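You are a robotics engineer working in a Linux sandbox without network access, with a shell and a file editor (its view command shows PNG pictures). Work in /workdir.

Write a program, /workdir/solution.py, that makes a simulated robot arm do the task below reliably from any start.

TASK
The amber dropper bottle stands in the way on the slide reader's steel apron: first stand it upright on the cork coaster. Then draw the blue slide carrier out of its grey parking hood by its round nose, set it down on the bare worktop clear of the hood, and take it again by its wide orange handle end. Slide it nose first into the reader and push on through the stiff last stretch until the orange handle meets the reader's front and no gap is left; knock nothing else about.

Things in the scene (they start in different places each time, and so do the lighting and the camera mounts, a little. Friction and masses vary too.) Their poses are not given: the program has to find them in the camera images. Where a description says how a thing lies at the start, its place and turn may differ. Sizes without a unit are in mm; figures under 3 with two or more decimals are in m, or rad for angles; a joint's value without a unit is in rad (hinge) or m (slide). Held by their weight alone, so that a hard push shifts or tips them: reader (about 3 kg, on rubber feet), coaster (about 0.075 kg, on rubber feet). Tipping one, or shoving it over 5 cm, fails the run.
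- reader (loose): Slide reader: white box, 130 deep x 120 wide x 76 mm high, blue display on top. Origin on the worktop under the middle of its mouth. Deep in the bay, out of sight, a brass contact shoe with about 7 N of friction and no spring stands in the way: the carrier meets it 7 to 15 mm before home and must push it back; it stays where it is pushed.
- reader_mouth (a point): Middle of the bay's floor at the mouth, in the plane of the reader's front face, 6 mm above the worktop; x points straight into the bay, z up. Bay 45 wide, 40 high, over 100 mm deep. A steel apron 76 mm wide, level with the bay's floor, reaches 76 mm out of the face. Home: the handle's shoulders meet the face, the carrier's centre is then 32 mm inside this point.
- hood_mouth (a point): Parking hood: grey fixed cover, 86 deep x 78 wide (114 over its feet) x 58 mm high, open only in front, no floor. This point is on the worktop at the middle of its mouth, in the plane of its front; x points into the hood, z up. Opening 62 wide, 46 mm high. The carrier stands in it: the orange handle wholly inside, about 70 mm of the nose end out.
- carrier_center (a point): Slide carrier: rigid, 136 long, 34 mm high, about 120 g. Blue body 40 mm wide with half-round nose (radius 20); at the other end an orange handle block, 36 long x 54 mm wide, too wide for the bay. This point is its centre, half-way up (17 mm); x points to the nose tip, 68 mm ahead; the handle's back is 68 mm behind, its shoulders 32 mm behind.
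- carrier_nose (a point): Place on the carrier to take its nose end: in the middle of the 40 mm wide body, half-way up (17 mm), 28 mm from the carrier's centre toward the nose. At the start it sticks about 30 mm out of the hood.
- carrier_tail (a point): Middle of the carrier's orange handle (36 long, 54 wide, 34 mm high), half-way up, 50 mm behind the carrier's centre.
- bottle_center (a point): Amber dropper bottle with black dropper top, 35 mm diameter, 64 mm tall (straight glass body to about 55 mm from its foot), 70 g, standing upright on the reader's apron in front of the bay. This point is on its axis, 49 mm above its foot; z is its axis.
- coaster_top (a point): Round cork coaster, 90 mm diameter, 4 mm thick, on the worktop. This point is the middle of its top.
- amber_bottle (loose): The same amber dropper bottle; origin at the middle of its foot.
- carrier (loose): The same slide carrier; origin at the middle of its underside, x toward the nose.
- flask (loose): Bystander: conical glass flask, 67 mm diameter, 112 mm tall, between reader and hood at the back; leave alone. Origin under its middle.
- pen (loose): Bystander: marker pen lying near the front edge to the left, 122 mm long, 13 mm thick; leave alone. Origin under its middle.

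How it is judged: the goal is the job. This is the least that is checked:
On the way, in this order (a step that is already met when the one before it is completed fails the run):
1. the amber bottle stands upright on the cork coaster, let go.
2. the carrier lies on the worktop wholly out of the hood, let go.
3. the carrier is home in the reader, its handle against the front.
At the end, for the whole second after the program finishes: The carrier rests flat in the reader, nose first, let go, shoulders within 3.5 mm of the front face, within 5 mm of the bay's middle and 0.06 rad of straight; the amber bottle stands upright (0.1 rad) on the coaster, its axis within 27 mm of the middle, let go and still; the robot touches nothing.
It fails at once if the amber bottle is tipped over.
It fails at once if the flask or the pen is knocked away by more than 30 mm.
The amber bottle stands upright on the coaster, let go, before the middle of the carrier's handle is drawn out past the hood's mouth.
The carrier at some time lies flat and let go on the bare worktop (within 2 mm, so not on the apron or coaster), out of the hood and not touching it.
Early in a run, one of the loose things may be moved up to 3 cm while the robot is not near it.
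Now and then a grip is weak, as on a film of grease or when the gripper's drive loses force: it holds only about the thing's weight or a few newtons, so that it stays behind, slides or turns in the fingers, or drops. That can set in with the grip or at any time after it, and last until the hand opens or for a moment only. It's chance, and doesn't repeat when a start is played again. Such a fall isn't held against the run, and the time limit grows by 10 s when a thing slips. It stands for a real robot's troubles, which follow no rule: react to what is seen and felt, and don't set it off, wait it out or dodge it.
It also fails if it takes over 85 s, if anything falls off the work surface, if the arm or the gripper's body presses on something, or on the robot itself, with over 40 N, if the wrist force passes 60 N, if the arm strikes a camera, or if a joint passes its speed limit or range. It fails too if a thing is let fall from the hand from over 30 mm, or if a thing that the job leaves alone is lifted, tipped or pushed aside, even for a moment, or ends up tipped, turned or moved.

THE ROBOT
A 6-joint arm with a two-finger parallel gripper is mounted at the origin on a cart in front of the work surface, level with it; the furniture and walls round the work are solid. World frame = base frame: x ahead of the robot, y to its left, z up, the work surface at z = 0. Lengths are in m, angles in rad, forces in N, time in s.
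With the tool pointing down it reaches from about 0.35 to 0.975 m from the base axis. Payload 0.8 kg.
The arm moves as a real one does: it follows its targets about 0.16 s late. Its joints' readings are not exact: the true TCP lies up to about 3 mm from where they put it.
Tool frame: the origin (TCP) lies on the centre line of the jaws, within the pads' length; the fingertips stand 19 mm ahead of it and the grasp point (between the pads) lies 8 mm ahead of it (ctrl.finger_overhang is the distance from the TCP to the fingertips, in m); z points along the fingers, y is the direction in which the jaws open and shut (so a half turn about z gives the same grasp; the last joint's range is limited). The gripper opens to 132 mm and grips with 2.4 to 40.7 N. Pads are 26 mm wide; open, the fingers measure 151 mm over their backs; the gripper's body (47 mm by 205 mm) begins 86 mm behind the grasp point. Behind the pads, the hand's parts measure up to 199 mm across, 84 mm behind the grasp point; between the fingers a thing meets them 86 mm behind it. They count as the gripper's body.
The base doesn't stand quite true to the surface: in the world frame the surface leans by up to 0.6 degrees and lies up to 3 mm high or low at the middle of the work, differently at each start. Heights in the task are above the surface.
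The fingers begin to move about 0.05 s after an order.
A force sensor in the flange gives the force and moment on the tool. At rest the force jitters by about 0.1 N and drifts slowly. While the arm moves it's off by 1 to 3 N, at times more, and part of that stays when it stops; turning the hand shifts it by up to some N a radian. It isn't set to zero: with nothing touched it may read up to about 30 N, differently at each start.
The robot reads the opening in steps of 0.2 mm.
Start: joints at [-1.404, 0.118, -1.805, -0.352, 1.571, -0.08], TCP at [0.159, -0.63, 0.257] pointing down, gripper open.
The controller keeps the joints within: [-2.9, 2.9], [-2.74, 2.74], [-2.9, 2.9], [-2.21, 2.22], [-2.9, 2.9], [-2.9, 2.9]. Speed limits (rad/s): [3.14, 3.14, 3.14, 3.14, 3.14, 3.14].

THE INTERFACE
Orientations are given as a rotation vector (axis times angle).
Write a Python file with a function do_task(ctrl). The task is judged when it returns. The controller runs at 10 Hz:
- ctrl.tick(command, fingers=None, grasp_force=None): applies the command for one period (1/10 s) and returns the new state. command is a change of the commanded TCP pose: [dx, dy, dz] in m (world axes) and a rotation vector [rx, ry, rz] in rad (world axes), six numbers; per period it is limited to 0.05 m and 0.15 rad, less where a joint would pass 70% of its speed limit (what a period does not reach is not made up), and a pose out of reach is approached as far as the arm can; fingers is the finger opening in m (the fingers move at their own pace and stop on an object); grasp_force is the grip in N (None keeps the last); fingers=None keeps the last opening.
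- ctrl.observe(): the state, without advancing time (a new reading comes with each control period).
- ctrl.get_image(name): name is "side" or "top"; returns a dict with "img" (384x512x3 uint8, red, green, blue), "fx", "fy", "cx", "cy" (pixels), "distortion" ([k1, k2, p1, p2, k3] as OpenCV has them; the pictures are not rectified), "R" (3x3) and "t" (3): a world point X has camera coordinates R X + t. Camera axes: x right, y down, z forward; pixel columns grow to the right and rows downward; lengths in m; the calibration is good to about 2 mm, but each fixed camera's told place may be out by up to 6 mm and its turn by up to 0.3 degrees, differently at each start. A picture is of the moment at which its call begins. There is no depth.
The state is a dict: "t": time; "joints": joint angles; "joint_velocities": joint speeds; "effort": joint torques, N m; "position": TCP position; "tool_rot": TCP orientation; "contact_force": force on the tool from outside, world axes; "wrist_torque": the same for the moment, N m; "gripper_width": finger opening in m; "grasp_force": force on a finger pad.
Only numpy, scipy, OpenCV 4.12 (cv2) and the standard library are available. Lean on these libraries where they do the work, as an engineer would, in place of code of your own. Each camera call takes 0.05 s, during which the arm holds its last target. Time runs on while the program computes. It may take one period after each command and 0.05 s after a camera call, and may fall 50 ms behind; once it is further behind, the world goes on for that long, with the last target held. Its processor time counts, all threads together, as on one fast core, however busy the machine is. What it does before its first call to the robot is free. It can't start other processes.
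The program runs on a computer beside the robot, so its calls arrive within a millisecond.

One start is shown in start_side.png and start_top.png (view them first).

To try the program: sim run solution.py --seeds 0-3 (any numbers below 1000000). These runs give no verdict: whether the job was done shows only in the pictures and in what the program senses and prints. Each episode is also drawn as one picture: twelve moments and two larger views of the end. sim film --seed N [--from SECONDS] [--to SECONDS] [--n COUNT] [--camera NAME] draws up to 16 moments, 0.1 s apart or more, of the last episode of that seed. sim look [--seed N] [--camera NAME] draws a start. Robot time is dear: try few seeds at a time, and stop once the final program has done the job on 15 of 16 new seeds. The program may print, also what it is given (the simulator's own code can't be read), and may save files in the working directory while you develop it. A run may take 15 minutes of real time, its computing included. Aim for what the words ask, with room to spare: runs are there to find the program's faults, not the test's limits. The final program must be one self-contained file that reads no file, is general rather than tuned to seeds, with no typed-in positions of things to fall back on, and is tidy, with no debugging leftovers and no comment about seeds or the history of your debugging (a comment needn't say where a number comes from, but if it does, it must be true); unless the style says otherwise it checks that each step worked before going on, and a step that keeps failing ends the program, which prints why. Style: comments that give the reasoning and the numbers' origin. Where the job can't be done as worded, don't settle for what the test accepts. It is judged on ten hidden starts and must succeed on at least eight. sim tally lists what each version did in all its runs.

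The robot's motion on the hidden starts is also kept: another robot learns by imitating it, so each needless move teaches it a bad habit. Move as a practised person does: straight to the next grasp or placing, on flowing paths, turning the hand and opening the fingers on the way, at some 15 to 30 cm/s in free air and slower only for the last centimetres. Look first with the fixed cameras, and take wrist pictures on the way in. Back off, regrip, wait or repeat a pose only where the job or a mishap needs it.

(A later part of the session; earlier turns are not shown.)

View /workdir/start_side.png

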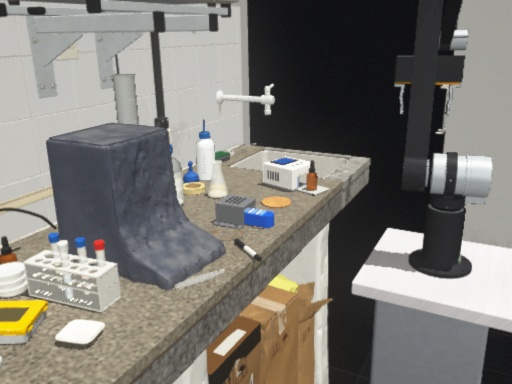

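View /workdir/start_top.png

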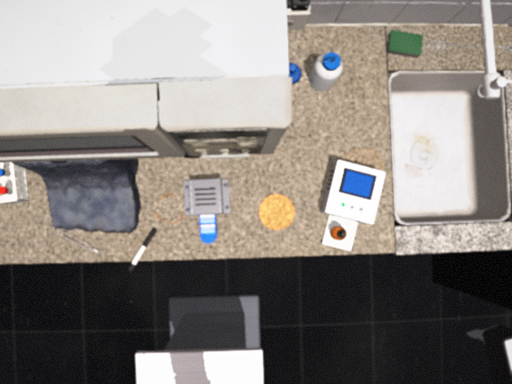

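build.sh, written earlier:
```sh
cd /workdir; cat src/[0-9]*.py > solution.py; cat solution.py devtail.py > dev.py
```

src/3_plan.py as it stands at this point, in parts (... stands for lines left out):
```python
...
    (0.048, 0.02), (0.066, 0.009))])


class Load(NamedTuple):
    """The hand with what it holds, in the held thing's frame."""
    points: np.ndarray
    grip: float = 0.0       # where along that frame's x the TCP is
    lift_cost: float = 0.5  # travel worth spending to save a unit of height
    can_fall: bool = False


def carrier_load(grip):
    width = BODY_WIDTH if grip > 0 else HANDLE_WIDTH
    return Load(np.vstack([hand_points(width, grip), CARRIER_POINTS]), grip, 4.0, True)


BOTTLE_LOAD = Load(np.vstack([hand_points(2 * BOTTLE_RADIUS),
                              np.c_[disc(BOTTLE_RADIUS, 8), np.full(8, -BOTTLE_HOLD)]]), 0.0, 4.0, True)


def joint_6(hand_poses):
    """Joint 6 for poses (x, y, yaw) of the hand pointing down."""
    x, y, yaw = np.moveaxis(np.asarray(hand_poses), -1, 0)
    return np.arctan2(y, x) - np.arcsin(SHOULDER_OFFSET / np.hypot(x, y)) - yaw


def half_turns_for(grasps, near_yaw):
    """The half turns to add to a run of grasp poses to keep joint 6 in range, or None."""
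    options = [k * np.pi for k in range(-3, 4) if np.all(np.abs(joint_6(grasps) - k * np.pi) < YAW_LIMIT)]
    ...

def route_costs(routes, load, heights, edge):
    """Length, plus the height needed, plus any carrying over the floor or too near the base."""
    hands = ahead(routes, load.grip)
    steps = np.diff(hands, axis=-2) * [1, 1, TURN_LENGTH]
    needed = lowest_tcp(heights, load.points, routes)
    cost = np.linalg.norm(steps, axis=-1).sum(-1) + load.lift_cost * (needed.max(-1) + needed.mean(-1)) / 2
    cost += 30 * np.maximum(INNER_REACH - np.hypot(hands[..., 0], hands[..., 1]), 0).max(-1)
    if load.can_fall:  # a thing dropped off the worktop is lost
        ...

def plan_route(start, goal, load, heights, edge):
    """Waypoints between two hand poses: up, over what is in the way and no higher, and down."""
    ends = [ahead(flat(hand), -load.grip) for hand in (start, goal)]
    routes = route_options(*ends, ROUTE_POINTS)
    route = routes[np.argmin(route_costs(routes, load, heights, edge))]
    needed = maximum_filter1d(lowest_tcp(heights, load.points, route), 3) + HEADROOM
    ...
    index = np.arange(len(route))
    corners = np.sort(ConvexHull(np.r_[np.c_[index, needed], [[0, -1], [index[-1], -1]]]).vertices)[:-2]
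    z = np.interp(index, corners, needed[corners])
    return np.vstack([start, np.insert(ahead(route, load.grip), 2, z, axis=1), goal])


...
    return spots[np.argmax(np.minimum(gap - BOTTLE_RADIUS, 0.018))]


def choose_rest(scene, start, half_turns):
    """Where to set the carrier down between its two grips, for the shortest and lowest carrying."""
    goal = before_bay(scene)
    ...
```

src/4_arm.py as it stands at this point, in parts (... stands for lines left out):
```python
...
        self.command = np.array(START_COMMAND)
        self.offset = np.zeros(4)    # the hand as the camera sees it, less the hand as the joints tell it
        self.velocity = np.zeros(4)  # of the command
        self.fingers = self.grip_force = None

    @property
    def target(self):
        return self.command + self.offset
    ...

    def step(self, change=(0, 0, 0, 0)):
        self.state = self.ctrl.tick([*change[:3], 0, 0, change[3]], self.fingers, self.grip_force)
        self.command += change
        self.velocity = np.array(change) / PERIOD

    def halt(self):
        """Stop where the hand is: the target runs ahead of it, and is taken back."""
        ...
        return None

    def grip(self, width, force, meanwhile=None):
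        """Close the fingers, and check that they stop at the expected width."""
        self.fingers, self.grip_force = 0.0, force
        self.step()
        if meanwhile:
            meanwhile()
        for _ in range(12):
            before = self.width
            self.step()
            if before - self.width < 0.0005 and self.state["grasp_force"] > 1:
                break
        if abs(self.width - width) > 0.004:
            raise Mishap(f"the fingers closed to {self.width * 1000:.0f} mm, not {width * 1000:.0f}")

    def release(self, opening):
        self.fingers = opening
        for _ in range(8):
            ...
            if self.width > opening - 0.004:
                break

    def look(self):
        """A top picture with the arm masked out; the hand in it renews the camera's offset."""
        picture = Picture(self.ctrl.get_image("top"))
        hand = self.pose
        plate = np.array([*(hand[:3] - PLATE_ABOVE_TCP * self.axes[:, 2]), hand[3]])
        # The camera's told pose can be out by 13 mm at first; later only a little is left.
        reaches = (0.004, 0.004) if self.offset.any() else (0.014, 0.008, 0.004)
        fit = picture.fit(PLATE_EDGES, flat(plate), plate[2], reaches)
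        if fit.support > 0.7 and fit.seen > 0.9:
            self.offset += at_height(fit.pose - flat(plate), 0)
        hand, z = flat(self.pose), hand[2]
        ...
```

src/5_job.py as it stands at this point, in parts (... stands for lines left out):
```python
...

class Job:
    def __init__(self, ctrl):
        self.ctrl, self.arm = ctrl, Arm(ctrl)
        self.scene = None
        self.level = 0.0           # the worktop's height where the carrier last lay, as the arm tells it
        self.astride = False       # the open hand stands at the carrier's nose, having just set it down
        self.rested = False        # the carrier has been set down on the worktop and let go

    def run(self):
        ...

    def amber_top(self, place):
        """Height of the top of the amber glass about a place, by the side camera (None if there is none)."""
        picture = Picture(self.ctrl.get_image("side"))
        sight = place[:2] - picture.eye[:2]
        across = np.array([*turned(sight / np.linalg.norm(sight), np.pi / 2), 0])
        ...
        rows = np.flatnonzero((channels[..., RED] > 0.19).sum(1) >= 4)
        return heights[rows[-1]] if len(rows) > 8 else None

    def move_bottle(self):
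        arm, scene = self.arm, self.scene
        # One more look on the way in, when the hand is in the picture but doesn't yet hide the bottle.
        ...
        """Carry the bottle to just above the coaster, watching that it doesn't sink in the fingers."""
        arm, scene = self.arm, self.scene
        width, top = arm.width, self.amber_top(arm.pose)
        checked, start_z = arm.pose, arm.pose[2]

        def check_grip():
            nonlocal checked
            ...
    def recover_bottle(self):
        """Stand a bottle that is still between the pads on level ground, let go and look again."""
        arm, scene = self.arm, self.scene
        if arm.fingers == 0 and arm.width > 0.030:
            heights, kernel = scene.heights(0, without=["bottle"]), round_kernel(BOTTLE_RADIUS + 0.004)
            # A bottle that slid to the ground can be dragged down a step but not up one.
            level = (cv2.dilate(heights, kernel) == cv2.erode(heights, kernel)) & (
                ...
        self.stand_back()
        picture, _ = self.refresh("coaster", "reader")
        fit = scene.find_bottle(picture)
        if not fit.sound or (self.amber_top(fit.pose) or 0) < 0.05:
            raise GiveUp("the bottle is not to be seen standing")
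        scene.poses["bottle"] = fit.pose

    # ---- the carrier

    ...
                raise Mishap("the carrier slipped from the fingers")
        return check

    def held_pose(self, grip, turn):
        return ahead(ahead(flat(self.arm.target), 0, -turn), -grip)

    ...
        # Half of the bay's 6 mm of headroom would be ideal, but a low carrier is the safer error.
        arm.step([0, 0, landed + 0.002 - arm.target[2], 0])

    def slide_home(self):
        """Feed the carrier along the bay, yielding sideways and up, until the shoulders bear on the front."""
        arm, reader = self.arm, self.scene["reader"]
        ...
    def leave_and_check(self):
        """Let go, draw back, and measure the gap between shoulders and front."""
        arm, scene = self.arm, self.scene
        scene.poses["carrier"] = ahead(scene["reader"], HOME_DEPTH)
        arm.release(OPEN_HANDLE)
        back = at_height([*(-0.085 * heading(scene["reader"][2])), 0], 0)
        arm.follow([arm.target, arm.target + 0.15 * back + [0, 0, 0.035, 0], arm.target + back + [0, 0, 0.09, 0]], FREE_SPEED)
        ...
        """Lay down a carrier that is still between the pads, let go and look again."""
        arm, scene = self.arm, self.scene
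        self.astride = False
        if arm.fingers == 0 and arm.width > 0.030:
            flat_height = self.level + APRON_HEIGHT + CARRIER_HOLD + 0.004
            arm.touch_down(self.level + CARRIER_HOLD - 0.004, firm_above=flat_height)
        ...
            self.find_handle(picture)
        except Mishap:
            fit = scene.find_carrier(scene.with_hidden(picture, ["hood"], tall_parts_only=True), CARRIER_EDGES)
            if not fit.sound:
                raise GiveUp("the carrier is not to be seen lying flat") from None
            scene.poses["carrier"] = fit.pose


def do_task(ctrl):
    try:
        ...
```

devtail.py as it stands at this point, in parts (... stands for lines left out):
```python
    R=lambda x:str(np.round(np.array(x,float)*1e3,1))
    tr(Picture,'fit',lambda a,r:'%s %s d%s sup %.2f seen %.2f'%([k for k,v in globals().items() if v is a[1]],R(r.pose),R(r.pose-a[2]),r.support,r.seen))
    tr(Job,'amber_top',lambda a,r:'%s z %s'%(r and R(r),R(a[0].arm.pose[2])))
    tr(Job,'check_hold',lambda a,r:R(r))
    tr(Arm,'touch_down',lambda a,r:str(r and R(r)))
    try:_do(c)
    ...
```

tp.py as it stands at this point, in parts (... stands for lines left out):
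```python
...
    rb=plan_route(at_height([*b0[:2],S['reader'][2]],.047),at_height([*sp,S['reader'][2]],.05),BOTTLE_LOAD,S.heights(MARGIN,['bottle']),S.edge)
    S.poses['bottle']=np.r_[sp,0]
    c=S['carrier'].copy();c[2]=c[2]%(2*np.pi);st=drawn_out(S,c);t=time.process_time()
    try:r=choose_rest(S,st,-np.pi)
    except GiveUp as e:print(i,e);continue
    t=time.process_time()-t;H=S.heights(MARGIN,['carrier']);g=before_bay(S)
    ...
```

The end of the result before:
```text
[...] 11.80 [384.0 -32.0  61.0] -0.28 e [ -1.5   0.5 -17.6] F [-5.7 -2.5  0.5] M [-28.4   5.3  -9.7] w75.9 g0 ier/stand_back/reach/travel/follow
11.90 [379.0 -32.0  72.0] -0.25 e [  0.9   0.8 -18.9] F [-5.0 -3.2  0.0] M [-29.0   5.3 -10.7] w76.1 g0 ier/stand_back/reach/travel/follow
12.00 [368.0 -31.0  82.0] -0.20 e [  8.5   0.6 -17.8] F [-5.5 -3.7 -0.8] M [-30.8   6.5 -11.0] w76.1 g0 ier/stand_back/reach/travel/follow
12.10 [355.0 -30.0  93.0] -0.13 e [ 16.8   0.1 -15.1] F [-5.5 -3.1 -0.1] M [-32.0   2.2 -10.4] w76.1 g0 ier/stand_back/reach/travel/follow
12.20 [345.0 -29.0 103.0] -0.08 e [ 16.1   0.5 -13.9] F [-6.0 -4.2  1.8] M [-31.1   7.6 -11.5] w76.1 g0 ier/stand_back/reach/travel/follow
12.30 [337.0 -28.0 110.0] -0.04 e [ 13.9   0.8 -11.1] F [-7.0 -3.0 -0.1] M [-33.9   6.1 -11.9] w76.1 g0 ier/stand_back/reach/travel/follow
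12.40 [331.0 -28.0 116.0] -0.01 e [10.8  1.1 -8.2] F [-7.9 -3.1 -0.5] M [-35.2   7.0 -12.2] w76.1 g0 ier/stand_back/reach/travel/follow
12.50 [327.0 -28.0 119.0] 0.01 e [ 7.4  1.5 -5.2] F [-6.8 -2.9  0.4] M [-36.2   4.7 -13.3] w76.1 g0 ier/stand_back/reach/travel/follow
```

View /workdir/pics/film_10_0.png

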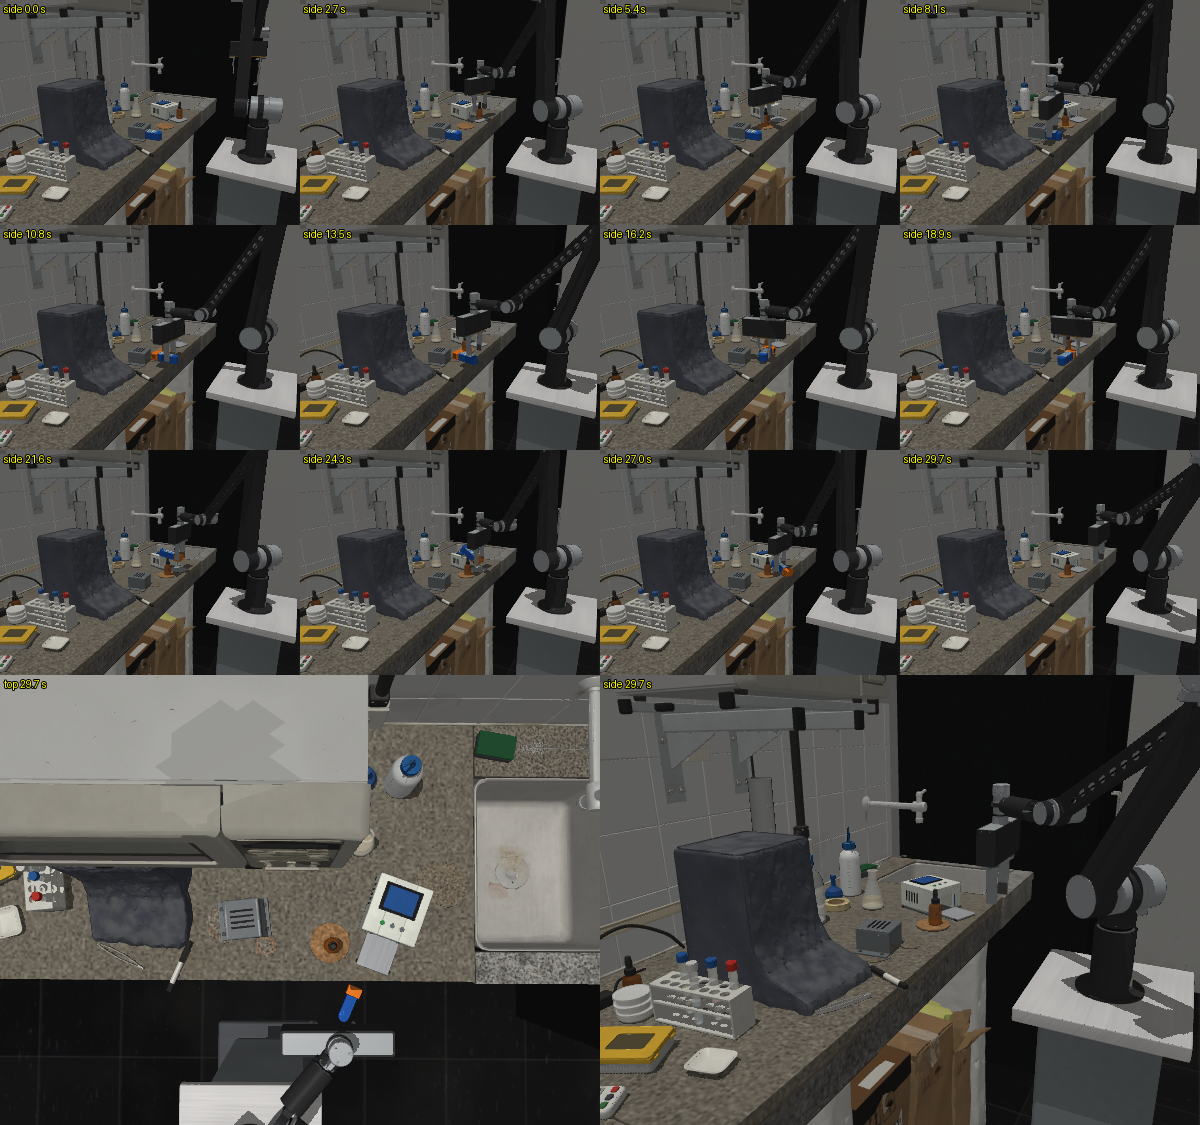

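```bash
cd /workdir; python3 - <<'E'
p='src/3_plan.py';s=open(p).read()
a=s.index("class Load(");b=s.index("def joint_6")
s=s[:a]+'''class Load(NamedTuple):
    """The hand with what it holds, in the held thing's frame."""
    points: np.ndarray
    can_fall: bool = False
    grip: float = 0.0  # where along that frame's x the TCP is
    turn: float = 0.0  # the hand's yaw less that frame's: a number of half turns

    def hand(self, pose):
        return ahead(pose, self.grip, self.turn)

    def pose(self, hand):
        return ahead(ahead(flat(hand), 0, -self.turn), -self.grip)


def carrier_load(grip, turn=0.0):
    width = BODY_WIDTH if grip > 0 else HANDLE_WIDTH
    return Load(np.vstack([hand_points(width, grip), CARRIER_POINTS]), True, grip, turn)


BOTTLE_LOAD = Load(np.vstack([hand_points(2 * BOTTLE_RADIUS),
                              np.c_[disc(BOTTLE_RADIUS, 8), np.full(8, -BOTTLE_HOLD)]]), True)


'''+s[b:]
s=s.replace("hands = ahead(routes, load.grip)","hands = load.hand(routes)")
s=s.replace("    cost = np.linalg.norm(steps, axis=-1).sum(-1) + load.lift_cost * (","    lift_cost = 4.0 if load.can_fall else 0.5  # travel worth spending to save a unit of height\n    cost = np.linalg.norm(steps, axis=-1).sum(-1) + lift_cost * (")
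s=s.replace('''    ends = [ahead(flat(hand), -load.grip) for hand in (start, goal)]
    routes = route_options(*ends, ROUTE_POINTS)''','''    routes = route_options(load.pose(start), load.pose(goal), ROUTE_POINTS)''').replace("np.insert(ahead(route, load.grip), 2","np.insert(load.hand(route), 2")
a=s.index("def choose_rest")
s=s[:a]+'''def resting_places(scene, yaws, load):
    """Poses in which the carrier lies wholly on bare worktop and can be taken at either end."""
    rests = np.stack(np.meshgrid(scene.edge + np.arange(0.033, 0.22, 0.010), np.arange(-0.48, 0.16, 0.015),
                                 yaws), -1).reshape(-1, 3)
    heights = scene.heights(MARGIN, without=["carrier"])
    rests = rests[(on_map(heights, rests[:, :2]) == 0) & (np.abs(joint_6(load.hand(rests))) < YAW_LIMIT)]
    nearest_x = (turned(CARRIER_SHAPE, rests[:, None, 2])[..., 0] + rests[:, :1]).min(1)
    rests = rests[(nearest_x > scene.edge + 0.004)
                  & (lowest_tcp(heights, CARRIER_POINTS, rests) < CARRIER_HOLD + 0.001)]
    # The open hand must have room to slide from nose to handle.
    sliding_hand = np.vstack([hand_points(OPEN_HANDLE, x) for x in (NOSE, (NOSE + HANDLE) / 2, HANDLE)])
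    return rests[lowest_tcp(scene.heights(0.006, without=["carrier"]), sliding_hand, rests) < CARRIER_HOLD - 0.005]


def cheapest(scene, rests, legs):
    """The resting place with the cheapest routes; legs pairs each other end with the load carried."""
    if not len(rests):
        raise GiveUp("there is no room on the worktop to set the carrier down")
    heights = scene.heights(MARGIN, without=["carrier"])
    # Routing is the dear part: a spread of the places with the least detour is routed coarsely,
    # and the best eight of those finely. The options are symmetric, so a leg's direction is moot.
    detour = sum(np.linalg.norm((rests - end) * [1, 1, TURN_LENGTH], axis=1) for end, _ in legs)
    rests = rests[np.argsort(detour)][np.unique((len(rests) * np.linspace(0, 0.9, 50) ** 2).astype(int))]
    for count, keep in ((12, 8), (ROUTE_POINTS, 1)):
        cost = sum(route_costs(route_options(end, rests, count), load, heights, scene.edge).min(1)
                   for end, load in legs)
        rests = rests[np.argsort(cost)[:keep]]
    return rests[0]


def choose_rest(scene, start, load):
    """Where to set the carrier down between its two grips, for the shortest and lowest carrying."""
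    goal = before_bay(scene)
    # In all the carrier turns by about half a turn. Clockwise, joint 6 mostly has the range for it.
    goal[2] = start[2] - (start[2] - goal[2] + 0.8) % (2 * np.pi) + 0.8
    low, high = np.sort([goal[2], start[2]]) * 8 / np.pi
    rests = resting_places(scene, np.pi / 8 * np.arange(np.floor(low), np.ceil(high) + 1), load)
    # Joint 6 must also have the range for the second carry, with the hand either way round.
    first, last = joint_6(ahead(rests, HANDLE)), joint_6(ahead(goal, HANDLE + INSERTION))
    rests = rests[np.any([np.maximum(abs(first + k), abs(last + k)) < YAW_LIMIT - 0.03
                          for k in np.pi * np.arange(-3, 4)], axis=0)]
    return cheapest(scene, rests, [(start, load), (goal, carrier_load(HANDLE))])


'''
open(p,'w').write(s)

p='src/4_arm.py';s=open(p).read()
s=s.replace("        self.fingers = self.grip_force = None\n","        self.fingers = self.grip_force = None\n        self.in_step = True          # no camera call has let time pass since the state was read\n")
s=s.replace("        self.command += change\n","        self.command += change\n        self.in_step = True\n")
s=s.replace('''    def look(self):''','''    def picture(self, camera):
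        self.in_step = False
        return Picture(self.ctrl.get_image(camera))

    def look(self):''')
s=s.replace('''        picture = Picture(self.ctrl.get_image("top"))
        hand = self.pose''','''        in_step, hand, picture = self.in_step, self.pose, self.picture("top")''').replace("if fit.support > 0.7 and","if in_step and fit.support > 0.7 and")
open(p,'w').write(s)

p='src/5_job.py';s=open(p).read()
s=s.replace('Picture(self.ctrl.get_image("side"))','self.arm.picture("side")').replace("self.ctrl, self.arm = ctrl, Arm(ctrl)","self.arm = Arm(ctrl)")
s=s.replace("        self.rested = False ","        self.load = None           # the hold on the carrier, while there is one\n        self.rested = False ")
s=s.replace("        self.level = 0.0 ","        self.amber_height = None   # the standing bottle's glass, as the side camera sees it\n        self.level = 0.0 ")
s=s.replace('''    def move_bottle(self):''','''    def check_bottle_stands(self):
        # Lying, the glass would be 29 mm lower.
        top = self.amber_top(self.scene["bottle"])
        if self.amber_height is not None and (top is None or top < self.amber_height - 0.016):
            self.arm.halt()
            raise GiveUp("the bottle is not to be seen standing")

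    def move_bottle(self):''')
s=s.replace("        checked, start_z = arm.pose, arm.pose[2]\n","        checked, start_z, self.amber_height = arm.pose, arm.pose[2], top\n")
s=s.replace('''        if not fit.sound or (self.amber_top(fit.pose) or 0) < 0.05:
            raise GiveUp("the bottle is not to be seen standing")
        scene.poses["bottle"] = fit.pose
''','''        if not fit.sound:
            raise GiveUp("the bottle is not to be seen")
        scene.poses["bottle"] = fit.pose
        self.check_bottle_stands()
''')
a=s.index("    def held_pose");b=s.index("    def slide_home")
s=s[:a]+'''    def check_hold(self, picture):
        """See where along the carrier the pads really are; the jaws fix the rest of its pose."""
        arm, load = self.arm, self.load
        expected = load.pose(arm.pose)
        picture = self.scene.with_hidden(picture, ["hood", "reader"], tall_parts_only=True)
        guesses = np.array([ahead(expected, d) for d in sorted(np.arange(-0.04, 0.041, 0.002), key=abs)])
        fit = picture.find(CARRIER_EDGES, guesses, arm.pose[2] - CARRIER_HOLD - self.level)
        slid = to_local(expected, fit.pose[:2])[0]
        if fit.sound:
            self.load = carrier_load(load.grip - slid, load.turn)
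        if fit.seen > 0.2 and (fit.support < 0.4 or abs(slid) > 0.008):
            raise Mishap("the carrier has moved in the fingers")

    def in_hood(self, carrier):
        hood = self.scene["hood"]
        x, y = to_local(hood, carrier[:2])
        return x > -CARRIER_HALF_LENGTH - 0.008 and abs(y) < 0.02 and abs(wrap(carrier[2] - hood[2])) > 2.8

    def rest_carrier(self):
        """Draw the carrier out by its nose and set it down on the worktop."""
        arm, scene = self.arm, self.scene
        carrier, parked = scene["carrier"].copy(), self.in_hood(scene["carrier"])
        if parked:  # the jaws square the carrier to themselves, so they are squared to the hood
            carrier[2] += wrap(scene["hood"][2] + np.pi - carrier[2])
        grasp = self.hand_at([ahead(carrier, NOSE)], self.level + CARRIER_HOLD)
        # As soon as the fingers are off the bottle, the side camera can see that it stands.
        if not self.reach(grasp, OPEN_NOSE, watch=lambda: arm.pose[2] > 0.11 or arm.pose[1] > scene["bottle"][1] + 0.05):
            self.check_bottle_stands()
            self.reach(grasp, OPEN_NOSE)
        arm.settle()
        load = carrier_load(NOSE, grasp[3] - carrier[2])
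        out = drawn_out(scene, carrier) if parked else carrier
        rest = arm.grip(BODY_WIDTH, CARRIER_GRIP, meanwhile=lambda: choose_rest(scene, out, load))
        self.load = load
        if parked:
            self.draw_out()
        self.set_down(rest)
        self.rested = self.astride = True

    def draw_out(self):
        arm, watch = self.arm, self.holding()
        # Half of the hood's 12 mm of headroom takes the carrier over the coaster's rim.
        raised = arm.target + [0, 0, 0.006, 0]
        for _ in range(2):
            carrier = self.load.pose(arm.target)
            way = at_height(drawn_out(self.scene, carrier) - carrier, 0)
            if np.linalg.norm(way) < 0.003:
                break
            arm.follow([arm.target, raised, raised + way], DRAW_SPEED, watch=watch)
            raised = arm.target
            self.check_hold(arm.look())

    def set_down(self, rest):
        arm, scene = self.arm, self.scene
        z = self.level + CARRIER_HOLD
        self.travel(at_height(self.load.hand(rest), z + 0.005), self.load, CARRY_SPEED, ["carrier"],
                    end_speed=TOUCH_SPEED, watch=self.holding())
        landed = arm.touch_down(z - 0.012)
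        if landed is None:
            raise Mishap("the carrier didn't come to lie on anything")
        arm.release(OPEN_HANDLE)
        self.check_hold(self.refresh("reader")[0])
        scene.poses["carrier"], self.load = self.load.pose(arm.target), None
        self.level = landed - CARRIER_HOLD

    def take_handle(self, to_bay):
        arm = self.arm
        run = self.handle_run()
        grasp = self.hand_at(run, self.level + CARRIER_HOLD + (0 if to_bay else APRON_HEIGHT))
        if self.astride and abs(grasp[3] - arm.target[3]) < 0.1:
            arm.follow([arm.target, grasp], FREE_SPEED)  # the open fingers pass along its sides
        else:
            self.reach(grasp, OPEN_HANDLE)
        self.astride = False
        arm.settle()
        arm.grip(HANDLE_WIDTH, CARRIER_GRIP)
        self.load = carrier_load(HANDLE, grasp[3] - run[0][2])

    def present_to_bay(self):
        """Carry the carrier to the bay's axis and find the apron's height with its nose end."""
        arm = self.arm
        z = self.level + APRON_HEIGHT + CARRIER_HOLD

        def before(height):
            return at_height(ahead(self.handle_run()[1], 0, self.load.turn), z + height)

        self.travel(before(0.012), self.load, CARRY_SPEED, ["carrier"], watch=self.holding())
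        self.check_hold(self.refresh("reader")[0])
        arm.follow([arm.target, before(0.004)], DRAW_SPEED, TOUCH_SPEED)
        landed = arm.touch_down(z - 0.010)
        if landed is None:
            raise Mishap("the carrier didn't meet the apron")
        # Half of the bay's 6 mm of headroom would be ideal, but a low carrier is the safer error.
        arm.step([0, 0, landed + 0.002 - arm.target[2], 0])

'''+s[b:]
s=s.replace('''        scene.poses["carrier"] = ahead(scene["reader"], HOME_DEPTH)
''','''        scene.poses["carrier"], self.load = ahead(scene["reader"], HOME_DEPTH), None
''')
s=s.replace('''        if arm.fingers == 0 and arm.width > 0.030:
            flat_height''','''        load, self.load = self.load, None
        if load and arm.fingers == 0 and arm.width > 0.030:
            held = load.pose(arm.target)
            if not self.in_hood(held) and to_local(scene["reader"], held[:2])[0] < -0.07:
                rests = resting_places(scene, held[2] + np.array([-0.8, -0.4, 0, 0.4, 0.8, 1.2]), load)
                above = at_height(load.hand(cheapest(scene, rests, [(held, load)])), self.level + CARRIER_HOLD + 0.02)
                self.travel(above, load, DRAW_SPEED, ["carrier"])
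            flat_height''')
open(p,'w').write(s)
p='src/4_arm.py';s=open(p).read()
s=s.replace('''        if meanwhile:
            meanwhile()
''','''        result = meanwhile() if meanwhile else None
''').replace('''not {width * 1000:.0f}")
''','''not {width * 1000:.0f}")
        return result
''').replace('''"""Close the fingers, and check that they stop at the expected width."""''','''"""Close the fingers and check where they stop. Returns what meanwhile(), run as they close, does."""''')
open(p,'w').write(s)
E
sed -i "s/lambda a,r:R(r))/lambda a,r:R(a[0].load.grip))/" devtail.py
sed -i 's/choose_rest(S,st,-np.pi)/choose_rest(S,st,carrier_load(NOSE,-np.pi))/' tp.py; python3 tp.py; sh build.sh; sim run dev.py --seeds 0;  python3 show.py 8138 9.9 30
```

```text
[[ 0.031  0.019  0.013  0.019 -3.142  0.    -0.003  0.004]
 [ 0.047  0.019  0.013  0.019 -3.142  0.     0.009  0.021]
 [ 0.056  0.019  0.013  0.019 -3.142  0.     0.017  0.03 ]
 [ 0.059  0.019  0.017  0.019 -3.142  0.     0.026  0.04 ]
 [ 0.062  0.019  0.071  0.019 -3.142  0.     0.035  0.063]
 [ 0.065  0.019  0.071  0.109 -2.199  0.     0.053  0.087]
 [ 0.073  0.019  0.125  0.119  0.     0.016  0.147  0.154]] (array([-3.142,  0.   ]), array([133,  15]))
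seed 0: ran (24.35 s)
  peaks (forces smoothed over 0.04 s; joint_speed as a share of its limit): {'wrist_N': 17.94, 'joint_speed': 0.5}
  printed:
    22.9 The carrier is home (gap seen: 0.9 mm).
    log 8138
seed 0 drawn, picture: /workdir/pics/film_11_0.png
1 run
9.95 [371.0   4.0  37.0] 0.13 e [10.2  0.4  0.5] F [-7.5 -4.3 -1.4] M [-40.0   8.0 -15.0] w40.0 g40 rrier/rest_carrier/draw_out/follow
10.05 [369.0   3.0  37.0] 0.13 e [ 5.2 -0.9  0.5] F [-7.5 -4.1 -1.5] M [-40.5   9.5 -14.6] w40.0 g40 rrier/rest_carrier/draw_out/follow
      > fit ['PLATE_EDGES'] [376.8   4.5 110.8] d[ 0.3  0.3 -0.3] sup 1.00 seen 1.00
      > fit ['CARRIER_EDGES'] [  402.5     7.  -3061.5] d[  2.    0.9 -30.7] sup 1.00 seen 0.56
      > check_hold 26.1
10.20 [368.0   3.0  41.0] 0.11 e [ 1.5  0.3 -3.0] F [-7.2 -4.5 -1.6] M [-39.7   6.9 -14.7] w40.0 g40 est_carrier/set_down/travel/follow
10.30 [367.0   1.0  44.0] 0.06 e [ 1.3  1.5 -3.7] F [-6.9 -5.1 -0.8] M [-38.5   5.9 -14.0] w40.0 g40 est_carrier/set_down/travel/follow
10.40 [366.0  -1.0  44.0] -0.03 e [ 1.5  2.6 -0.9] F [-7.4 -3.7 -0.8] M [-36.3   7.0 -13.5] w40.0 g40 est_carrier/set_down/travel/follow
10.50 [366.0  -3.0  44.0] -0.14 e [0.9 2.9 0.3] F [-6.6 -4.2 -0.1] M [-36.2   9.2 -12.8] w40.0 g40 est_carrier/set_down/travel/follow
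10.60 [366.0  -5.0  44.0] -0.25 e [-0.0  2.3  0.6] F [-5.7 -3.8 -0.8] M [-32.3  10.3 -11.7] w40.0 g40 est_carrier/set_down/travel/follow
10.70 [367.0  -6.0  44.0] -0.35 e [-1.0  1.4  0.7] F [-4.9 -3.4  0.2] M [-29.4  11.0 -10.3] w40.0 g40 est_carrier/set_down/travel/follow
10.80 [369.0  -6.0  44.0] -0.46 e [-2.6  0.6  0.6] F [-6.9 -3.6 -0.9] M [-25.5  12.3  -9.3] w40.0 g40 est_carrier/set_down/travel/follow
10.90 [371.0  -5.0  44.0] -0.56 e [-4.5 -0.1  0.5] F [-4.2 -2.4 -1.1] M [-22.3  10.7  -7.4] w40.0 g40 est_carrier/set_down/travel/follow
11.00 [373.0  -4.0  44.0] -0.67 e [-8.0 -0.1 -1.5] F [-4.4 -1.8 -1.7] M [-19.2  12.4  -7.4] w40.0 g40 est_carrier/set_down/travel/follow
11.10 [377.0  -2.0  44.0] -0.78 e [-10.6  -0.6  -3.0] F [-4.5 -2.5 -1.6] M [-16.6  14.2  -6.2] w40.0 g40 est_carrier/set_down/travel/follow
11.20 [380.0  -0.0  44.0] -0.88 e [-10.8  -2.2  -2.4] F [-4.9  0.1 -1.7] M [-13.7  10.3  -4.8] w40.0 g40 est_carrier/set_down/travel/follow
11.30 [384.0   2.0  44.0] -0.98 e [-11.4  -2.8  -2.4] F [-3.9 -1.6 -0.3] M [-8.3 11.0 -3.4] w40.0 g40 est_carrier/set_down/travel/follow
11.40 [388.0   5.0  44.0] -1.09 e [-12.1  -3.7  -2.4] F [-2.5 -1.4 -1.5] M [-5.5  8.1 -2.4] w40.0 g40 est_carrier/set_down/travel/follow
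11.50 [393.0   9.0  44.0] -1.19 e [-12.6  -4.5  -2.3] F [-2.0 -0.9 -3.4] M [-3.3  6.8 -2.0] w40.0 g40 est_carrier/set_down/travel/follow
11.60 [398.0  13.0  44.0] -1.29 e [-13.1  -5.1  -2.3] F [-2.0 -0.6 -0.9] M [-0.4  4.8 -1.3] w40.0 g40 est_carrier/set_down/travel/follow
11.70 [403.0  17.0  44.0] -1.39 e [-13.3  -5.6  -2.2] F [-1.1 -1.5 -0.6] M [ 2.6  1.0 -0.2] w40.0 g40 est_carrier/set_down/travel/follow
11.80 [407.0  20.0  44.0] -1.46 e [-12.5  -5.3  -2.1] F [-0.1 -0.6 -0.5] M [ 6.2 -2.3  0.1] w40.0 g40 est_carrier/set_down/travel/follow
11.90 [410.0  23.0  43.0] -1.52 e [-11.1  -4.4  -1.0] F [ 1.4 -1.3 -1.2] M [ 8.3 -4.7  0.1] w40.0 g40 est_carrier/set_down/travel/follow
12.00 [412.0  25.0  39.0] -1.55 e [-9.0 -3.0  2.3] F [ 1.4 -1.6 -1.5] M [ 9.5 -5.5  0.9] w40.0 g40 est_carrier/set_down/travel/follow
12.10 [412.0  25.0  36.0] -1.55 e [-7.2 -1.5  2.8] F [ 1.3 -1.0 -1.4] M [10.0 -7.8  0.5] w40.0 g40 est_carrier/set_down/travel/follow
12.20 [412.0  25.0  35.0] -1.55 e [-6.0 -0.4  1.2] F [ 1.4 -1.2 -0.6] M [11.3 -4.7  1.2] w40.0 g40 rest_carrier/set_down/w/touch_down
12.30 [412.0  25.0  33.0] -1.55 e [-3.6 -0.6  1.6] F [ 0.9 -0.5 -1.3] M [10.8 -7.3  2.1] w40.0 g40 rest_carrier/set_down/w/touch_down
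12.40 [412.0  25.0  32.0] -1.55 e [-1.7 -0.3  2.3] F [ 0.7 -0.6 -1.0] M [12.4 -6.7  1.5] w40.0 g40 rest_carrier/set_down/w/touch_down
12.50 [412.0  25.0  30.0] -1.55 e [-1.2 -0.3  2.2] F [ 1.7 -0.6 -0.8] M [11.3 -7.5  2.0] w40.0 g40 rest_carrier/set_down/w/touch_down
12.60 [412.0  25.0  29.0] -1.55 e [-0.1 -0.0  2.8] F [ 1.4 -0.5  1.2] M [14.5  4.1  2.3] w40.0 g40 rest_carrier/set_down/w/touch_down
12.70 [412.0  25.0  32.0] -1.55 e [1.2 0.1 0.0] F [ 0.9 -0.8  2.1] M [17.2 13.8  2.7] w40.0 g40 rest_carrier/set_down/w/touch_down
      > touch_down 31.8
12.80 [412.0  25.0  32.0] -1.55 e [ 1.0 -0.9 -0.1] F [ 1.3 -0.5  0.8] M [ 7.5 -7.9  2.5] w44.4 g0 rier/rest_carrier/set_down/release
12.90 [412.0  25.0  32.0] -1.55 e [-0.0 -1.9 -0.8] F [ 1.4 -0.8  0.6] M [ 7.0 -6.5  2.3] w62.4 g0 rier/rest_carrier/set_down/release
13.00 [412.0  25.0  32.0] -1.55 e [-0.1 -0.9 -0.8] F [ 1.7 -1.4  0.6] M [ 7.8 -7.8  2.0] w70.8 g0 rier/rest_carrier/set_down/release
      > fit ['PLATE_EDGES'] [  414.9    25.7 -1578.9] d[-0.3  0.  -9.5] sup 0.67 seen 1.00
      > fit ['READER_EDGES'] [ 482.4 -294.8 -349.7] d[ 0.  -0.  -0.1] sup 0.98 seen 1.00
      > fit ['CARRIER_EDGES'] [ 4.1480e+02 -4.0000e-01 -4.7464e+03] d[ -0.1   6.4 -35.4] sup 1.00 seen 0.57
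      > check_hold 25.6
13.15 [412.0  22.0  32.0] -1.55 e [ 0.1  3.4 -0.1] F [ 1.9 -1.1  0.6] M [ 7.9 -6.6  1.6] w71.9 g0 load_carrier/take_handle/follow
13.25 [412.0  13.0  32.0] -1.55 e [ 0.3 11.3  0.4] F [ 1.4 -0.2  0.5] M [10.8 -4.7  1.4] w71.9 g0 load_carrier/take_handle/follow
13.35 [412.0  -3.0  32.0] -1.55 e [ 1.0 19.8  1.1] F [ 2.3 -0.0  1.1] M [13.4 -6.1  2.1] w72.1 g0 load_carrier/take_handle/follow
13.45 [412.0 -21.0  32.0] -1.55 e [ 1.4 24.2  1.3] F [1.1 0.7 2.1] M [ 9.2 -6.2  2.4] w72.1 g0 load_carrier/take_handle/follow
13.55 [412.0 -35.0  32.0] -1.55 e [ 1.1 22.1  1.3] F [1.1 0.1 0.5] M [ 7.3 -6.2  2.4] w72.1 g0 load_carrier/take_handle/follow
13.65 [412.0 -44.0  32.0] -1.55 e [ 0.2 16.4  1.4] F [ 0.7 -0.7 -0.0] M [ 7.6 -5.5  2.3] w72.1 g0 load_carrier/take_handle/follow
13.75 [412.0 -50.0  32.0] -1.55 e [-1.1  8.9  1.3] F [ 0.9 -0.4  0.8] M [ 7.4 -5.6  2.7] w72.1 g0 load_carrier/take_handle/follow
13.85 [412.0 -53.0  32.0] -1.55 e [-0.8  0.5  1.9] F [ 0.8 -1.4  1.1] M [ 5.0 -7.4  2.3] w72.1 g0 load_carrier/take_handle/follow
13.95 [412.0 -53.0  32.0] -1.55 e [0.3 1.1 1.7] F [ 0.3 -0.4  1.0] M [12.5 -6.0  1.7] w72.1 g0 load_carrier/take_handle/settle
14.05 [412.0 -53.0  32.0] -1.55 e [-0.7 -2.1  1.1] F [ 0.9 -0.8  0.5] M [ 2.6 -3.9  2.4] w72.1 g0 load_carrier/take_handle/settle
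14.15 [412.0 -53.0  32.0] -1.55 e [-0.3 -1.1  0.9] F [ 1.3 -0.1  0.7] M [ 7.1 -6.3  2.1] w72.1 g0 load_carrier/take_handle/settle
14.25 [412.0 -53.0  32.0] -1.55 e [-0.2 -0.7  0.6] F [ 1.3 -0.9  0.9] M [ 7.1 -5.3  2.3] w67.6 g0 load_carrier/take_handle/grip
14.35 [412.0 -53.0  32.0] -1.55 e [-0.2 -0.8  0.6] F [ 1.2 -1.1  0.9] M [ 8.0 -4.1  2.7] w53.9 g40 load_carrier/take_handle/grip
14.45 [412.0 -53.0  32.0] -1.55 e [-0.1 -0.8  0.6] F [ 0.8 -1.0  1.2] M [ 7.7 -1.4  2.5] w53.9 g40 load_carrier/take_handle/grip
14.55 [412.0 -53.0  35.0] -1.56 e [ 0.1 -0.4 -2.9] F [ 1.2 -1.0  1.3] M [  5.6 -10.6   1.4] w53.9 g40 rrier/present_to_bay/travel/follow
14.65 [411.0 -55.0  44.0] -1.58 e [ -0.7   2.2 -11.3] F [ 1.8 -1.2 -0.9] M [  3.9 -15.7   0.5] w53.9 g40 rrier/present_to_bay/travel/follow
14.75 [408.0 -63.0  51.0] -1.63 e [ -0.5   7.5 -14.1] F [ 0.6 -1.6 -1.6] M [-5.8  2.9 10.0] w53.9 g40 rrier/present_to_bay/travel/follow
14.85 [404.0 -73.0  60.0] -1.71 e [  4.9  17.0 -12.6] F [ 1.6 -0.6 -1.6] M [  4.9 -13.6   2.6] w53.9 g40 rrier/present_to_bay/travel/follow
14.95 [399.0 -84.0  68.0] -1.79 e [  6.1  20.7 -13.3] F [ 1.4 -1.1 -1.9] M [ 7.0 -9.8  2.5] w53.9 g40 rrier/present_to_bay/travel/follow
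15.05 [394.0 -94.0  76.0] -1.87 e [  6.8  17.9 -12.5] F [ 2.0 -2.6  0.2] M [ -0.7 -13.3   2.4] w53.9 g40 rrier/present_to_bay/travel/follow
15.15 [ 390.0 -104.0   85.0] -1.96 e [  5.8  17.4 -13.5] F [ 1.3 -0.8 -1.6] M [-0.2 -9.6  3.3] w53.9 g40 rrier/present_to_bay/travel/follow
15.25 [ 385.0 -114.0   93.0] -2.04 e [  5.4  17.8 -14.1] F [ 3.7 -1.2 -1.5] M [  4.1 -13.9   3.1] w53.9 g40 rrier/present_to_bay/travel/follow
15.35 [ 381.0 -124.0  102.0] -2.13 e [  4.8  17.8 -14.8] F [ 4.2 -3.3 -2.4] M [  6.0 -16.6   2.6] w53.9 g40 rrier/present_to_bay/travel/follow
15.45 [ 377.0 -133.0  111.0] -2.21 e [  4.7  17.4 -14.9] F [ 5.1 -1.7 -0.2] M [  6.8 -19.7   3.0] w53.9 g40 rrier/present_to_bay/travel/follow
15.55 [ 373.0 -142.0  119.0] -2.30 e [  4.4  17.1 -15.3] F [ 4.1 -4.7 -2.1] M [  6.7 -20.7   2.1] w53.9 g40 rrier/present_to_bay/travel/follow
15.65 [ 369.0 -151.0  128.0] -2.39 e [  4.0  16.9 -15.6] F [ 5.9 -5.7 -1.8] M [  6.3 -23.4   1.3] w53.9 g40 rrier/present_to_bay/travel/follow
15.75 [ 366.0 -160.0  137.0] -2.47 e [  3.7  16.7 -15.9] F [ 6.5 -4.9 -1.6] M [  6.8 -26.2   1.4] w53.9 g40 rrier/present_to_bay/travel/follow
15.85 [ 363.0 -168.0  146.0] -2.56 e [  3.3  16.5 -15.9] F [ 5.6 -4.4 -1.6] M [  5.9 -27.5   1.3] w53.9 g40 rrier/present_to_bay/travel/follow
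15.95 [ 360.0 -177.0  150.0] -2.66 e [  3.3  16.7 -11.6] F [ 5.4 -4.6 -1.4] M [  6.0 -30.1   0.4] w53.9 g40 rrier/present_to_bay/travel/follow
16.05 [ 357.0 -186.0  150.0] -2.76 e [ 3.3 16.8 -5.7] F [ 5.4 -7.0 -0.8] M [  5.1 -32.5  -0.7] w53.9 g40 rrier/present_to_bay/travel/follow
16.15 [ 355.0 -195.0  150.0] -2.85 e [ 2.5 17.0 -3.5] F [ 6.3 -6.4 -2.2] M [  4.4 -34.8  -1.0] w53.9 g40 rrier/present_to_bay/travel/follow
16.25 [ 353.0 -203.0  150.0] -2.95 e [ 1.7 16.7 -1.7] F [ 5.9 -8.2 -1.3] M [  2.6 -36.8  -2.0] w53.9 g40 rrier/present_to_bay/travel/follow
16.35 [ 353.0 -210.0  147.0] -3.02 e [ 0.7 14.7  1.6] F [ 5.3 -8.7 -1.0] M [ -0.7 -36.1  -3.5] w53.9 g40 rrier/present_to_bay/travel/follow
16.45 [ 352.0 -215.0  136.0] -3.09 e [ 0.3 13.2 10.6] F [ 3.6 -9.0 -0.6] M [ -0.1 -40.6  -3.4] w53.9 g40 rrier/present_to_bay/travel/follow
16.55 [ 352.0 -221.0  120.0] -3.16 e [ 1.5 12.0 20.3] F [ 3.8 -8.0 -1.2] M [  1.7 -38.2  -4.1] w53.9 g40 rrier/present_to_bay/travel/follow
16.65 [ 351.0 -228.0  105.0] -3.23 e [ 4.8  9.4 28.0] F [ 5.1 -9.6  0.3] M [ -3.9 -45.9  -4.5] w53.9 g40 rrier/present_to_bay/travel/follow
16.75 [ 352.0 -234.0   89.0] -3.30 e [ 4.7  9.1 29.0] F [ 4.0 -9.3 -0.4] M [ -3.1 -41.5  -4.9] w53.9 g40 rrier/present_to_bay/travel/follow
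16.85 [ 352.0 -239.0   75.0] -3.36 e [ 4.2  8.8 27.4] F [  4.8 -10.4  -0.4] M [ -3.3 -41.6  -6.5] w53.9 g40 rrier/present_to_bay/travel/follow
16.95 [ 352.0 -244.0   64.0] -3.41 e [ 4.5  7.0 24.5] F [  4.3 -11.4  -1.2] M [ -7.8 -44.1  -7.5] w53.9 g40 rrier/present_to_bay/travel/follow
17.05 [ 353.0 -247.0   56.0] -3.45 e [ 4.2  5.5 19.8] F [  4.6 -11.6  -0.6] M [ -6.8 -44.4  -7.5] w53.9 g40 rrier/present_to_bay/travel/follow
17.15 [ 353.0 -249.0   51.0] -3.47 e [ 4.5  3.5 15.4] F [  3.1 -10.2  -0.2] M [ -8.2 -45.2  -8.6] w53.9 g40 rrier/present_to_bay/travel/follow
17.25 [ 353.0 -250.0   50.0] -3.48 e [ 4.4  1.4 10.4] F [  3.2 -11.2  -0.6] M [-10.3 -47.3  -9.1] w53.9 g40 rrier/present_to_bay/travel/follow
      > fit ['PLATE_EDGES'] [  358.2  -245.6 -3462. ] d[-1.2  0.3  0.6] sup 1.00 seen 1.00
      > fit ['READER_EDGES'] [ 482.5 -294.8 -350.4] d[ 0.   0.  -0.7] sup 0.94 seen 1.00
      > fit ['CARRIER_EDGES'] [  405.   -263.9 -6627.1] d[ -3.1  -0.6 -23.6] sup 0.87 seen 0.60
      > check_hold -49.2
17.40 [ 354.0 -250.0   45.0] -3.48 e [1.6 0.3 8.0] F [  2.8 -11.1  -1.0] M [-10.1 -44.4  -8.9] w53.9 g40 load_carrier/present_to_bay/follow
17.50 [ 354.0 -250.0   42.0] -3.48 e [ 0.9 -0.4  7.3] F [  3.4 -11.0  -1.0] M [-11.9 -47.1  -9.0] w53.9 g40 load_carrier/present_to_bay/follow
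17.60 [ 354.0 -250.0   40.0] -3.48 e [ 0.0 -0.1  4.2] F [  3.3 -10.8  -2.2] M [ -9.4 -45.7  -9.3] w53.9 g40 arrier/present_to_bay/w/touch_down
17.70 [ 354.0 -250.0   39.0] -3.48 e [-0.1 -0.4  3.1] F [  2.9 -10.9  -1.0] M [-10.8 -45.5  -9.5] w53.9 g40 arrier/present_to_bay/w/touch_down
17.80 [ 354.0 -250.0   38.0] -3.48 e [-0.1 -0.6  2.9] F [  3.5 -10.6  -0.5] M [-10.4 -45.8  -9.5] w53.9 g40 arrier/present_to_bay/w/touch_down
17.90 [ 354.0 -250.0   36.0] -3.48 e [-0.3 -0.6  2.6] F [  3.5 -10.5  -1.0] M [ -9.8 -46.5  -9.6] w53.9 g40 arrier/present_to_bay/w/touch_down
18.00 [ 354.0 -250.0   35.0] -3.48 e [ 0.0 -0.6  2.8] F [  2.9 -10.3   0.4] M [ -8.3 -46.6  -8.3] w53.9 g40 arrier/present_to_bay/w/touch_down
18.10 [ 354.0 -250.0   33.0] -3.48 e [ 1.0 -1.4  3.8] F [  2.6 -11.1   1.7] M [ -8.8 -48.7  -8.2] w53.9 g40 arrier/present_to_bay/w/touch_down
18.20 [ 354.0 -250.0   37.0] -3.48 e [ 1.7 -1.6 -0.2] F [  2.9 -11.3   1.5] M [-15.0 -56.7  -9.7] w53.9 g40 arrier/present_to_bay/w/touch_down
      > touch_down 37.2
18.30 [ 354.0 -250.0   39.0] -3.48 e [ 1.8 -1.2 -2.1] F [  4.9 -12.1   1.8] M [-29.1 -71.4  -9.4] w53.9 g40 load_carrier/present_to_bay
18.40 [ 354.0 -250.0   39.0] -3.48 e [ 0.7 -0.1 -1.8] F [  4.1 -11.3   1.2] M [-25.1 -65.4  -9.0] w53.9 g40 load_carrier/slide_home
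18.50 [ 358.0 -251.0   39.0] -3.48 e [-3.8  1.6 -1.6] F [  3.5 -11.5   1.3] M [-19.6 -60.3  -9.0] w53.9 g40 load_carrier/slide_home
18.60 [ 363.0 -253.0   39.0] -3.48 e [-8.4  3.4 -1.6] F [  3.1 -11.1   1.9] M [-23.4 -63.7  -8.9] w53.9 g40 load_carrier/slide_home
18.70 [ 367.0 -255.0   39.0] -3.48 e [-10.6   4.0  -1.5] F [  3.4 -11.3   0.5] M [-15.4 -57.2  -8.2] w53.9 g40 load_carrier/slide_home
18.80 [ 372.0 -256.0   39.0] -3.48 e [-10.3   4.1  -1.4] F [ 2.8 -9.9  0.2] M [-13.1 -53.2  -9.6] w53.9 g40 load_carrier/slide_home
18.90 [ 377.0 -258.0   39.0] -3.48 e [-9.7  3.6 -1.1] F [  3.5 -10.8  -0.7] M [-12.4 -52.0  -9.5] w53.9 g40 load_carrier/slide_home
19.00 [ 381.0 -260.0   39.0] -3.48 e [-9.3  3.0 -0.8] F [  2.7 -12.0  -1.1] M [-10.5 -49.2  -9.8] w53.9 g40 load_carrier/slide_home
19.10 [ 386.0 -261.0   39.0] -3.48 e [-9.4  1.9 -0.5] F [  3.2 -11.0  -0.8] M [ -8.9 -47.5  -9.5] w53.9 g40 load_carrier/slide_home
19.20 [ 395.0 -264.0   39.0] -3.48 e [-12.1   3.3  -0.4] F [  2.5 -11.1  -0.4] M [ -8.4 -44.2  -9.2] w53.9 g40 load_carrier/slide_home
19.30 [ 406.0 -269.0   39.0] -3.48 e [-15.7   5.1  -0.4] F [  1.7 -11.0  -1.1] M [ -8.8 -42.8  -9.8] w53.9 g40 load_carrier/slide_home
19.40 [ 417.0 -273.0   39.0] -3.48 e [-16.6   5.5   0.2] F [  3.0 -11.7  -2.5] M [ -9.8 -46.0  -9.5] w53.9 g40 load_carrier/slide_home
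19.50 [ 428.0 -277.0   39.0] -3.48 e [-16.6   5.4   0.7] F [  3.3 -10.8  -1.0] M [-10.9 -46.6  -9.3] w53.9 g40 load_carrier/slide_home
19.60 [ 437.0 -280.0   39.0] -3.48 e [-14.6   4.8   0.7] F [  4.0 -10.5  -1.9] M [-10.0 -47.5  -9.1] w53.9 g40 load_carrier/slide_home
19.70 [ 443.0 -282.0   38.0] -3.48 e [-10.4   3.3   0.8] F [  3.7 -11.5  -2.0] M [-11.9 -48.8  -9.6] w53.9 g40 load_carrier/slide_home
19.80 [ 446.0 -283.0   38.0] -3.48 e [-6.8  2.1  0.8] F [  3.1 -10.5  -1.2] M [-11.2 -48.2  -9.4] w53.9 g40 load_carrier/slide_home
19.90 [ 448.0 -284.0   38.0] -3.48 e [-4.5  1.3  0.5] F [  2.3 -11.3  -1.1] M [-10.5 -48.0  -9.4] w53.9 g40 load_carrier/slide_home
20.00 [ 450.0 -285.0   38.0] -3.48 e [-3.6  1.0  0.4] F [  3.5 -10.8  -1.2] M [ -9.8 -46.4  -9.3] w53.9 g40 load_carrier/slide_home
20.10 [ 452.0 -285.0   38.0] -3.48 e [-3.3  0.9  0.4] F [  3.3 -11.4  -1.1] M [-10.0 -46.0  -9.4] w53.9 g40 load_carrier/slide_home
20.20 [ 454.0 -286.0   38.0] -3.48 e [-3.2  0.8  0.4] F [  3.4 -11.3  -0.8] M [-10.0 -46.0  -9.9] w53.9 g40 load_carrier/slide_home
20.30 [ 455.0 -287.0   38.0] -3.48 e [-3.1  0.8  0.5] F [  3.2 -10.9  -0.8] M [-10.1 -45.9  -9.7] w53.9 g40 load_carrier/slide_home
20.40 [ 457.0 -287.0   38.0] -3.48 e [-3.1  0.7  0.5] F [  3.0 -11.1  -0.9] M [-11.1 -45.6  -8.9] w53.9 g40 load_carrier/slide_home
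20.50 [ 459.0 -288.0   38.0] -3.48 e [-3.0  0.7  0.5] F [  3.4 -11.2  -1.3] M [-10.8 -46.3  -9.4] w53.9 g40 load_carrier/slide_home
20.60 [ 461.0 -289.0   38.0] -3.48 e [-4.8  1.2 -0.4] F [-1.2 -8.2  3.2] M [45.0 29.7 -6.5] w53.9 g40 load_carrier/slide_home
20.70 [ 463.0 -289.0   38.0] -3.48 e [-5.9  1.0 -0.5] F [-5.1 -5.8  7.8] M [100.7  97.5   9.2] w53.9 g40 load_carrier/slide_home
20.80 [ 464.0 -290.0   38.0] -3.48 e [-5.9  0.9 -1.2] F [-5.6 -6.2  8.3] M [98.8 99.0  8.0] w53.9 g40 load_carrier/slide_home
20.90 [ 466.0 -290.0   39.0] -3.48 e [-6.0  1.0 -1.8] F [-5.2 -6.3  6.6] M [89.5 90.1  8.1] w53.9 g40 load_carrier/slide_home
21.00 [ 467.0 -291.0   39.0] -3.48 e [-6.4  1.3 -2.3] F [-5.4 -6.7  5.9] M [79.2 79.4  6.8] w53.9 g40 load_carrier/slide_home
21.10 [ 469.0 -291.0   40.0] -3.48 e [-6.8  1.4 -2.7] F [-4.5 -6.5  5.1] M [70.5 69.9  6.2] w53.9 g40 load_carrier/slide_home
21.20 [ 470.0 -292.0   40.0] -3.48 e [-7.8  1.8 -3.0] F [-7.8 -4.7  9.0] M [111.1 125.0   6.1] w53.9 g40 load_carrier/slide_home
21.30 [ 471.0 -292.0   41.0] -3.48 e [-8.4  1.7 -3.9] F [-10.2  -2.7  10.6] M [134.5 156.9  -3.6] w53.9 g40 load_carrier/slide_home
21.40 [ 471.0 -292.0   42.0] -3.48 e [-8.6  1.0 -4.8] F [-9.2 -2.7  8.2] M [117.7 134.1   8.0] w53.9 g40 load_carrier/slide_home
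21.50 [ 463.0 -291.0   37.0] -3.48 e [ 0.0 -0.1 -0.0] F [-8.8 -3.7  7.3] M [107.4 120.5   8.5] w53.9 g40 load_carrier/slide_home/halt
21.60 [ 463.0 -291.0   37.0] -3.48 e [ 4.9 -1.4  2.8] F [  3.9 -10.5  -1.5] M [-14.2 -53.0  -9.7] w58.2 g0 ad_carrier/leave_and_check/release
21.70 [ 463.0 -291.0   37.0] -3.48 e [ 4.7 -3.5  3.8] F [  2.8 -11.4   0.1] M [-13.1 -51.8  -9.0] w69.9 g0 ad_carrier/leave_and_check/release
21.80 [ 461.0 -291.0   40.0] -3.48 e [ 5.4 -4.2  0.7] F [  3.8 -10.8   1.5] M [-12.8 -54.6  -8.4] w71.8 g0 oad_carrier/leave_and_check/follow
21.90 [ 458.0 -290.0   50.0] -3.48 e [  5.3  -2.2 -10.1] F [  3.2 -10.9   0.3] M [-13.5 -53.5  -8.9] w71.9 g0 oad_carrier/leave_and_check/follow
22.00 [ 452.0 -287.0   65.0] -3.48 e [  7.9  -2.5 -19.1] F [  3.2 -10.6   0.8] M [-14.3 -56.2  -9.8] w72.1 g0 oad_carrier/leave_and_check/follow
22.10 [ 441.0 -283.0   80.0] -3.48 e [ 14.9  -4.9 -20.2] F [  3.9 -12.2   1.6] M [-15.8 -56.2  -9.3] w72.1 g0 oad_carrier/leave_and_check/follow
22.20 [ 424.0 -277.0   94.0] -3.48 e [ 23.5  -7.4 -19.5] F [  3.9 -10.8  -0.5] M [-13.1 -57.0  -9.5] w72.1 g0 oad_carrier/leave_and_check/follow
22.30 [ 409.0 -272.0  106.0] -3.48 e [ 24.3  -7.8 -17.1] F [ 4.2 -9.9  0.2] M [-14.3 -55.0  -9.3] w72.1 g0 oad_carrier/leave_and_check/follow
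22.40 [ 398.0 -267.0  115.0] -3.48 e [ 21.2  -6.9 -13.6] F [  2.9 -10.3   0.5] M [-13.0 -52.5  -9.1] w72.1 g0 oad_carrier/leave_and_check/follow
22.50 [ 389.0 -264.0  122.0] -3.48 e [16.4 -5.9 -9.8] F [  2.9 -11.1   1.2] M [-12.9 -53.6  -8.7] w72.1 g0 oad_carrier/leave_and_check/follow
22.60 [ 384.0 -263.0  126.0] -3.48 e [11.0 -5.0 -5.9] F [  1.9 -10.7   1.3] M [-13.5 -50.9  -8.8] w72.1 g0 oad_carrier/leave_and_check/follow
22.70 [ 383.0 -262.0  127.0] -3.48 e [ 6.3 -3.0 -2.2] F [  3.4 -10.6   1.0] M [-12.2 -53.6  -8.8] w72.1 g0 oad_carrier/leave_and_check/follow
22.80 [ 383.0 -262.0  127.0] -3.48 e [ 2.4 -1.5 -0.1] F [  3.4 -10.7   0.3] M [-11.6 -53.7  -8.9] w72.1 g0 oad_carrier/leave_and_check/settle
22.90 [ 383.0 -262.0  127.0] -3.48 e [ 0.7 -0.8  0.4] F [  3.6 -10.7   0.6] M [-12.8 -54.1  -9.1] w72.1 g0 oad_carrier/leave_and_check/settle
      > fit ['PLATE_EDGES'] [  385.   -261.3 -3491.5] d[ 0.1 -0.1 -0.2] sup 1.00 seen 1.00
      > fit ['READER_EDGES'] [ 482.6 -294.9 -349.9] d[ 0.1 -0.1  0.5] sup 0.98 seen 0.96
      > fit ['CARRIER_EDGES'] [ 510.9 -308.  -348.7] d[-1.7 -2.1  1.2] sup 1.00 seen 0.36
```

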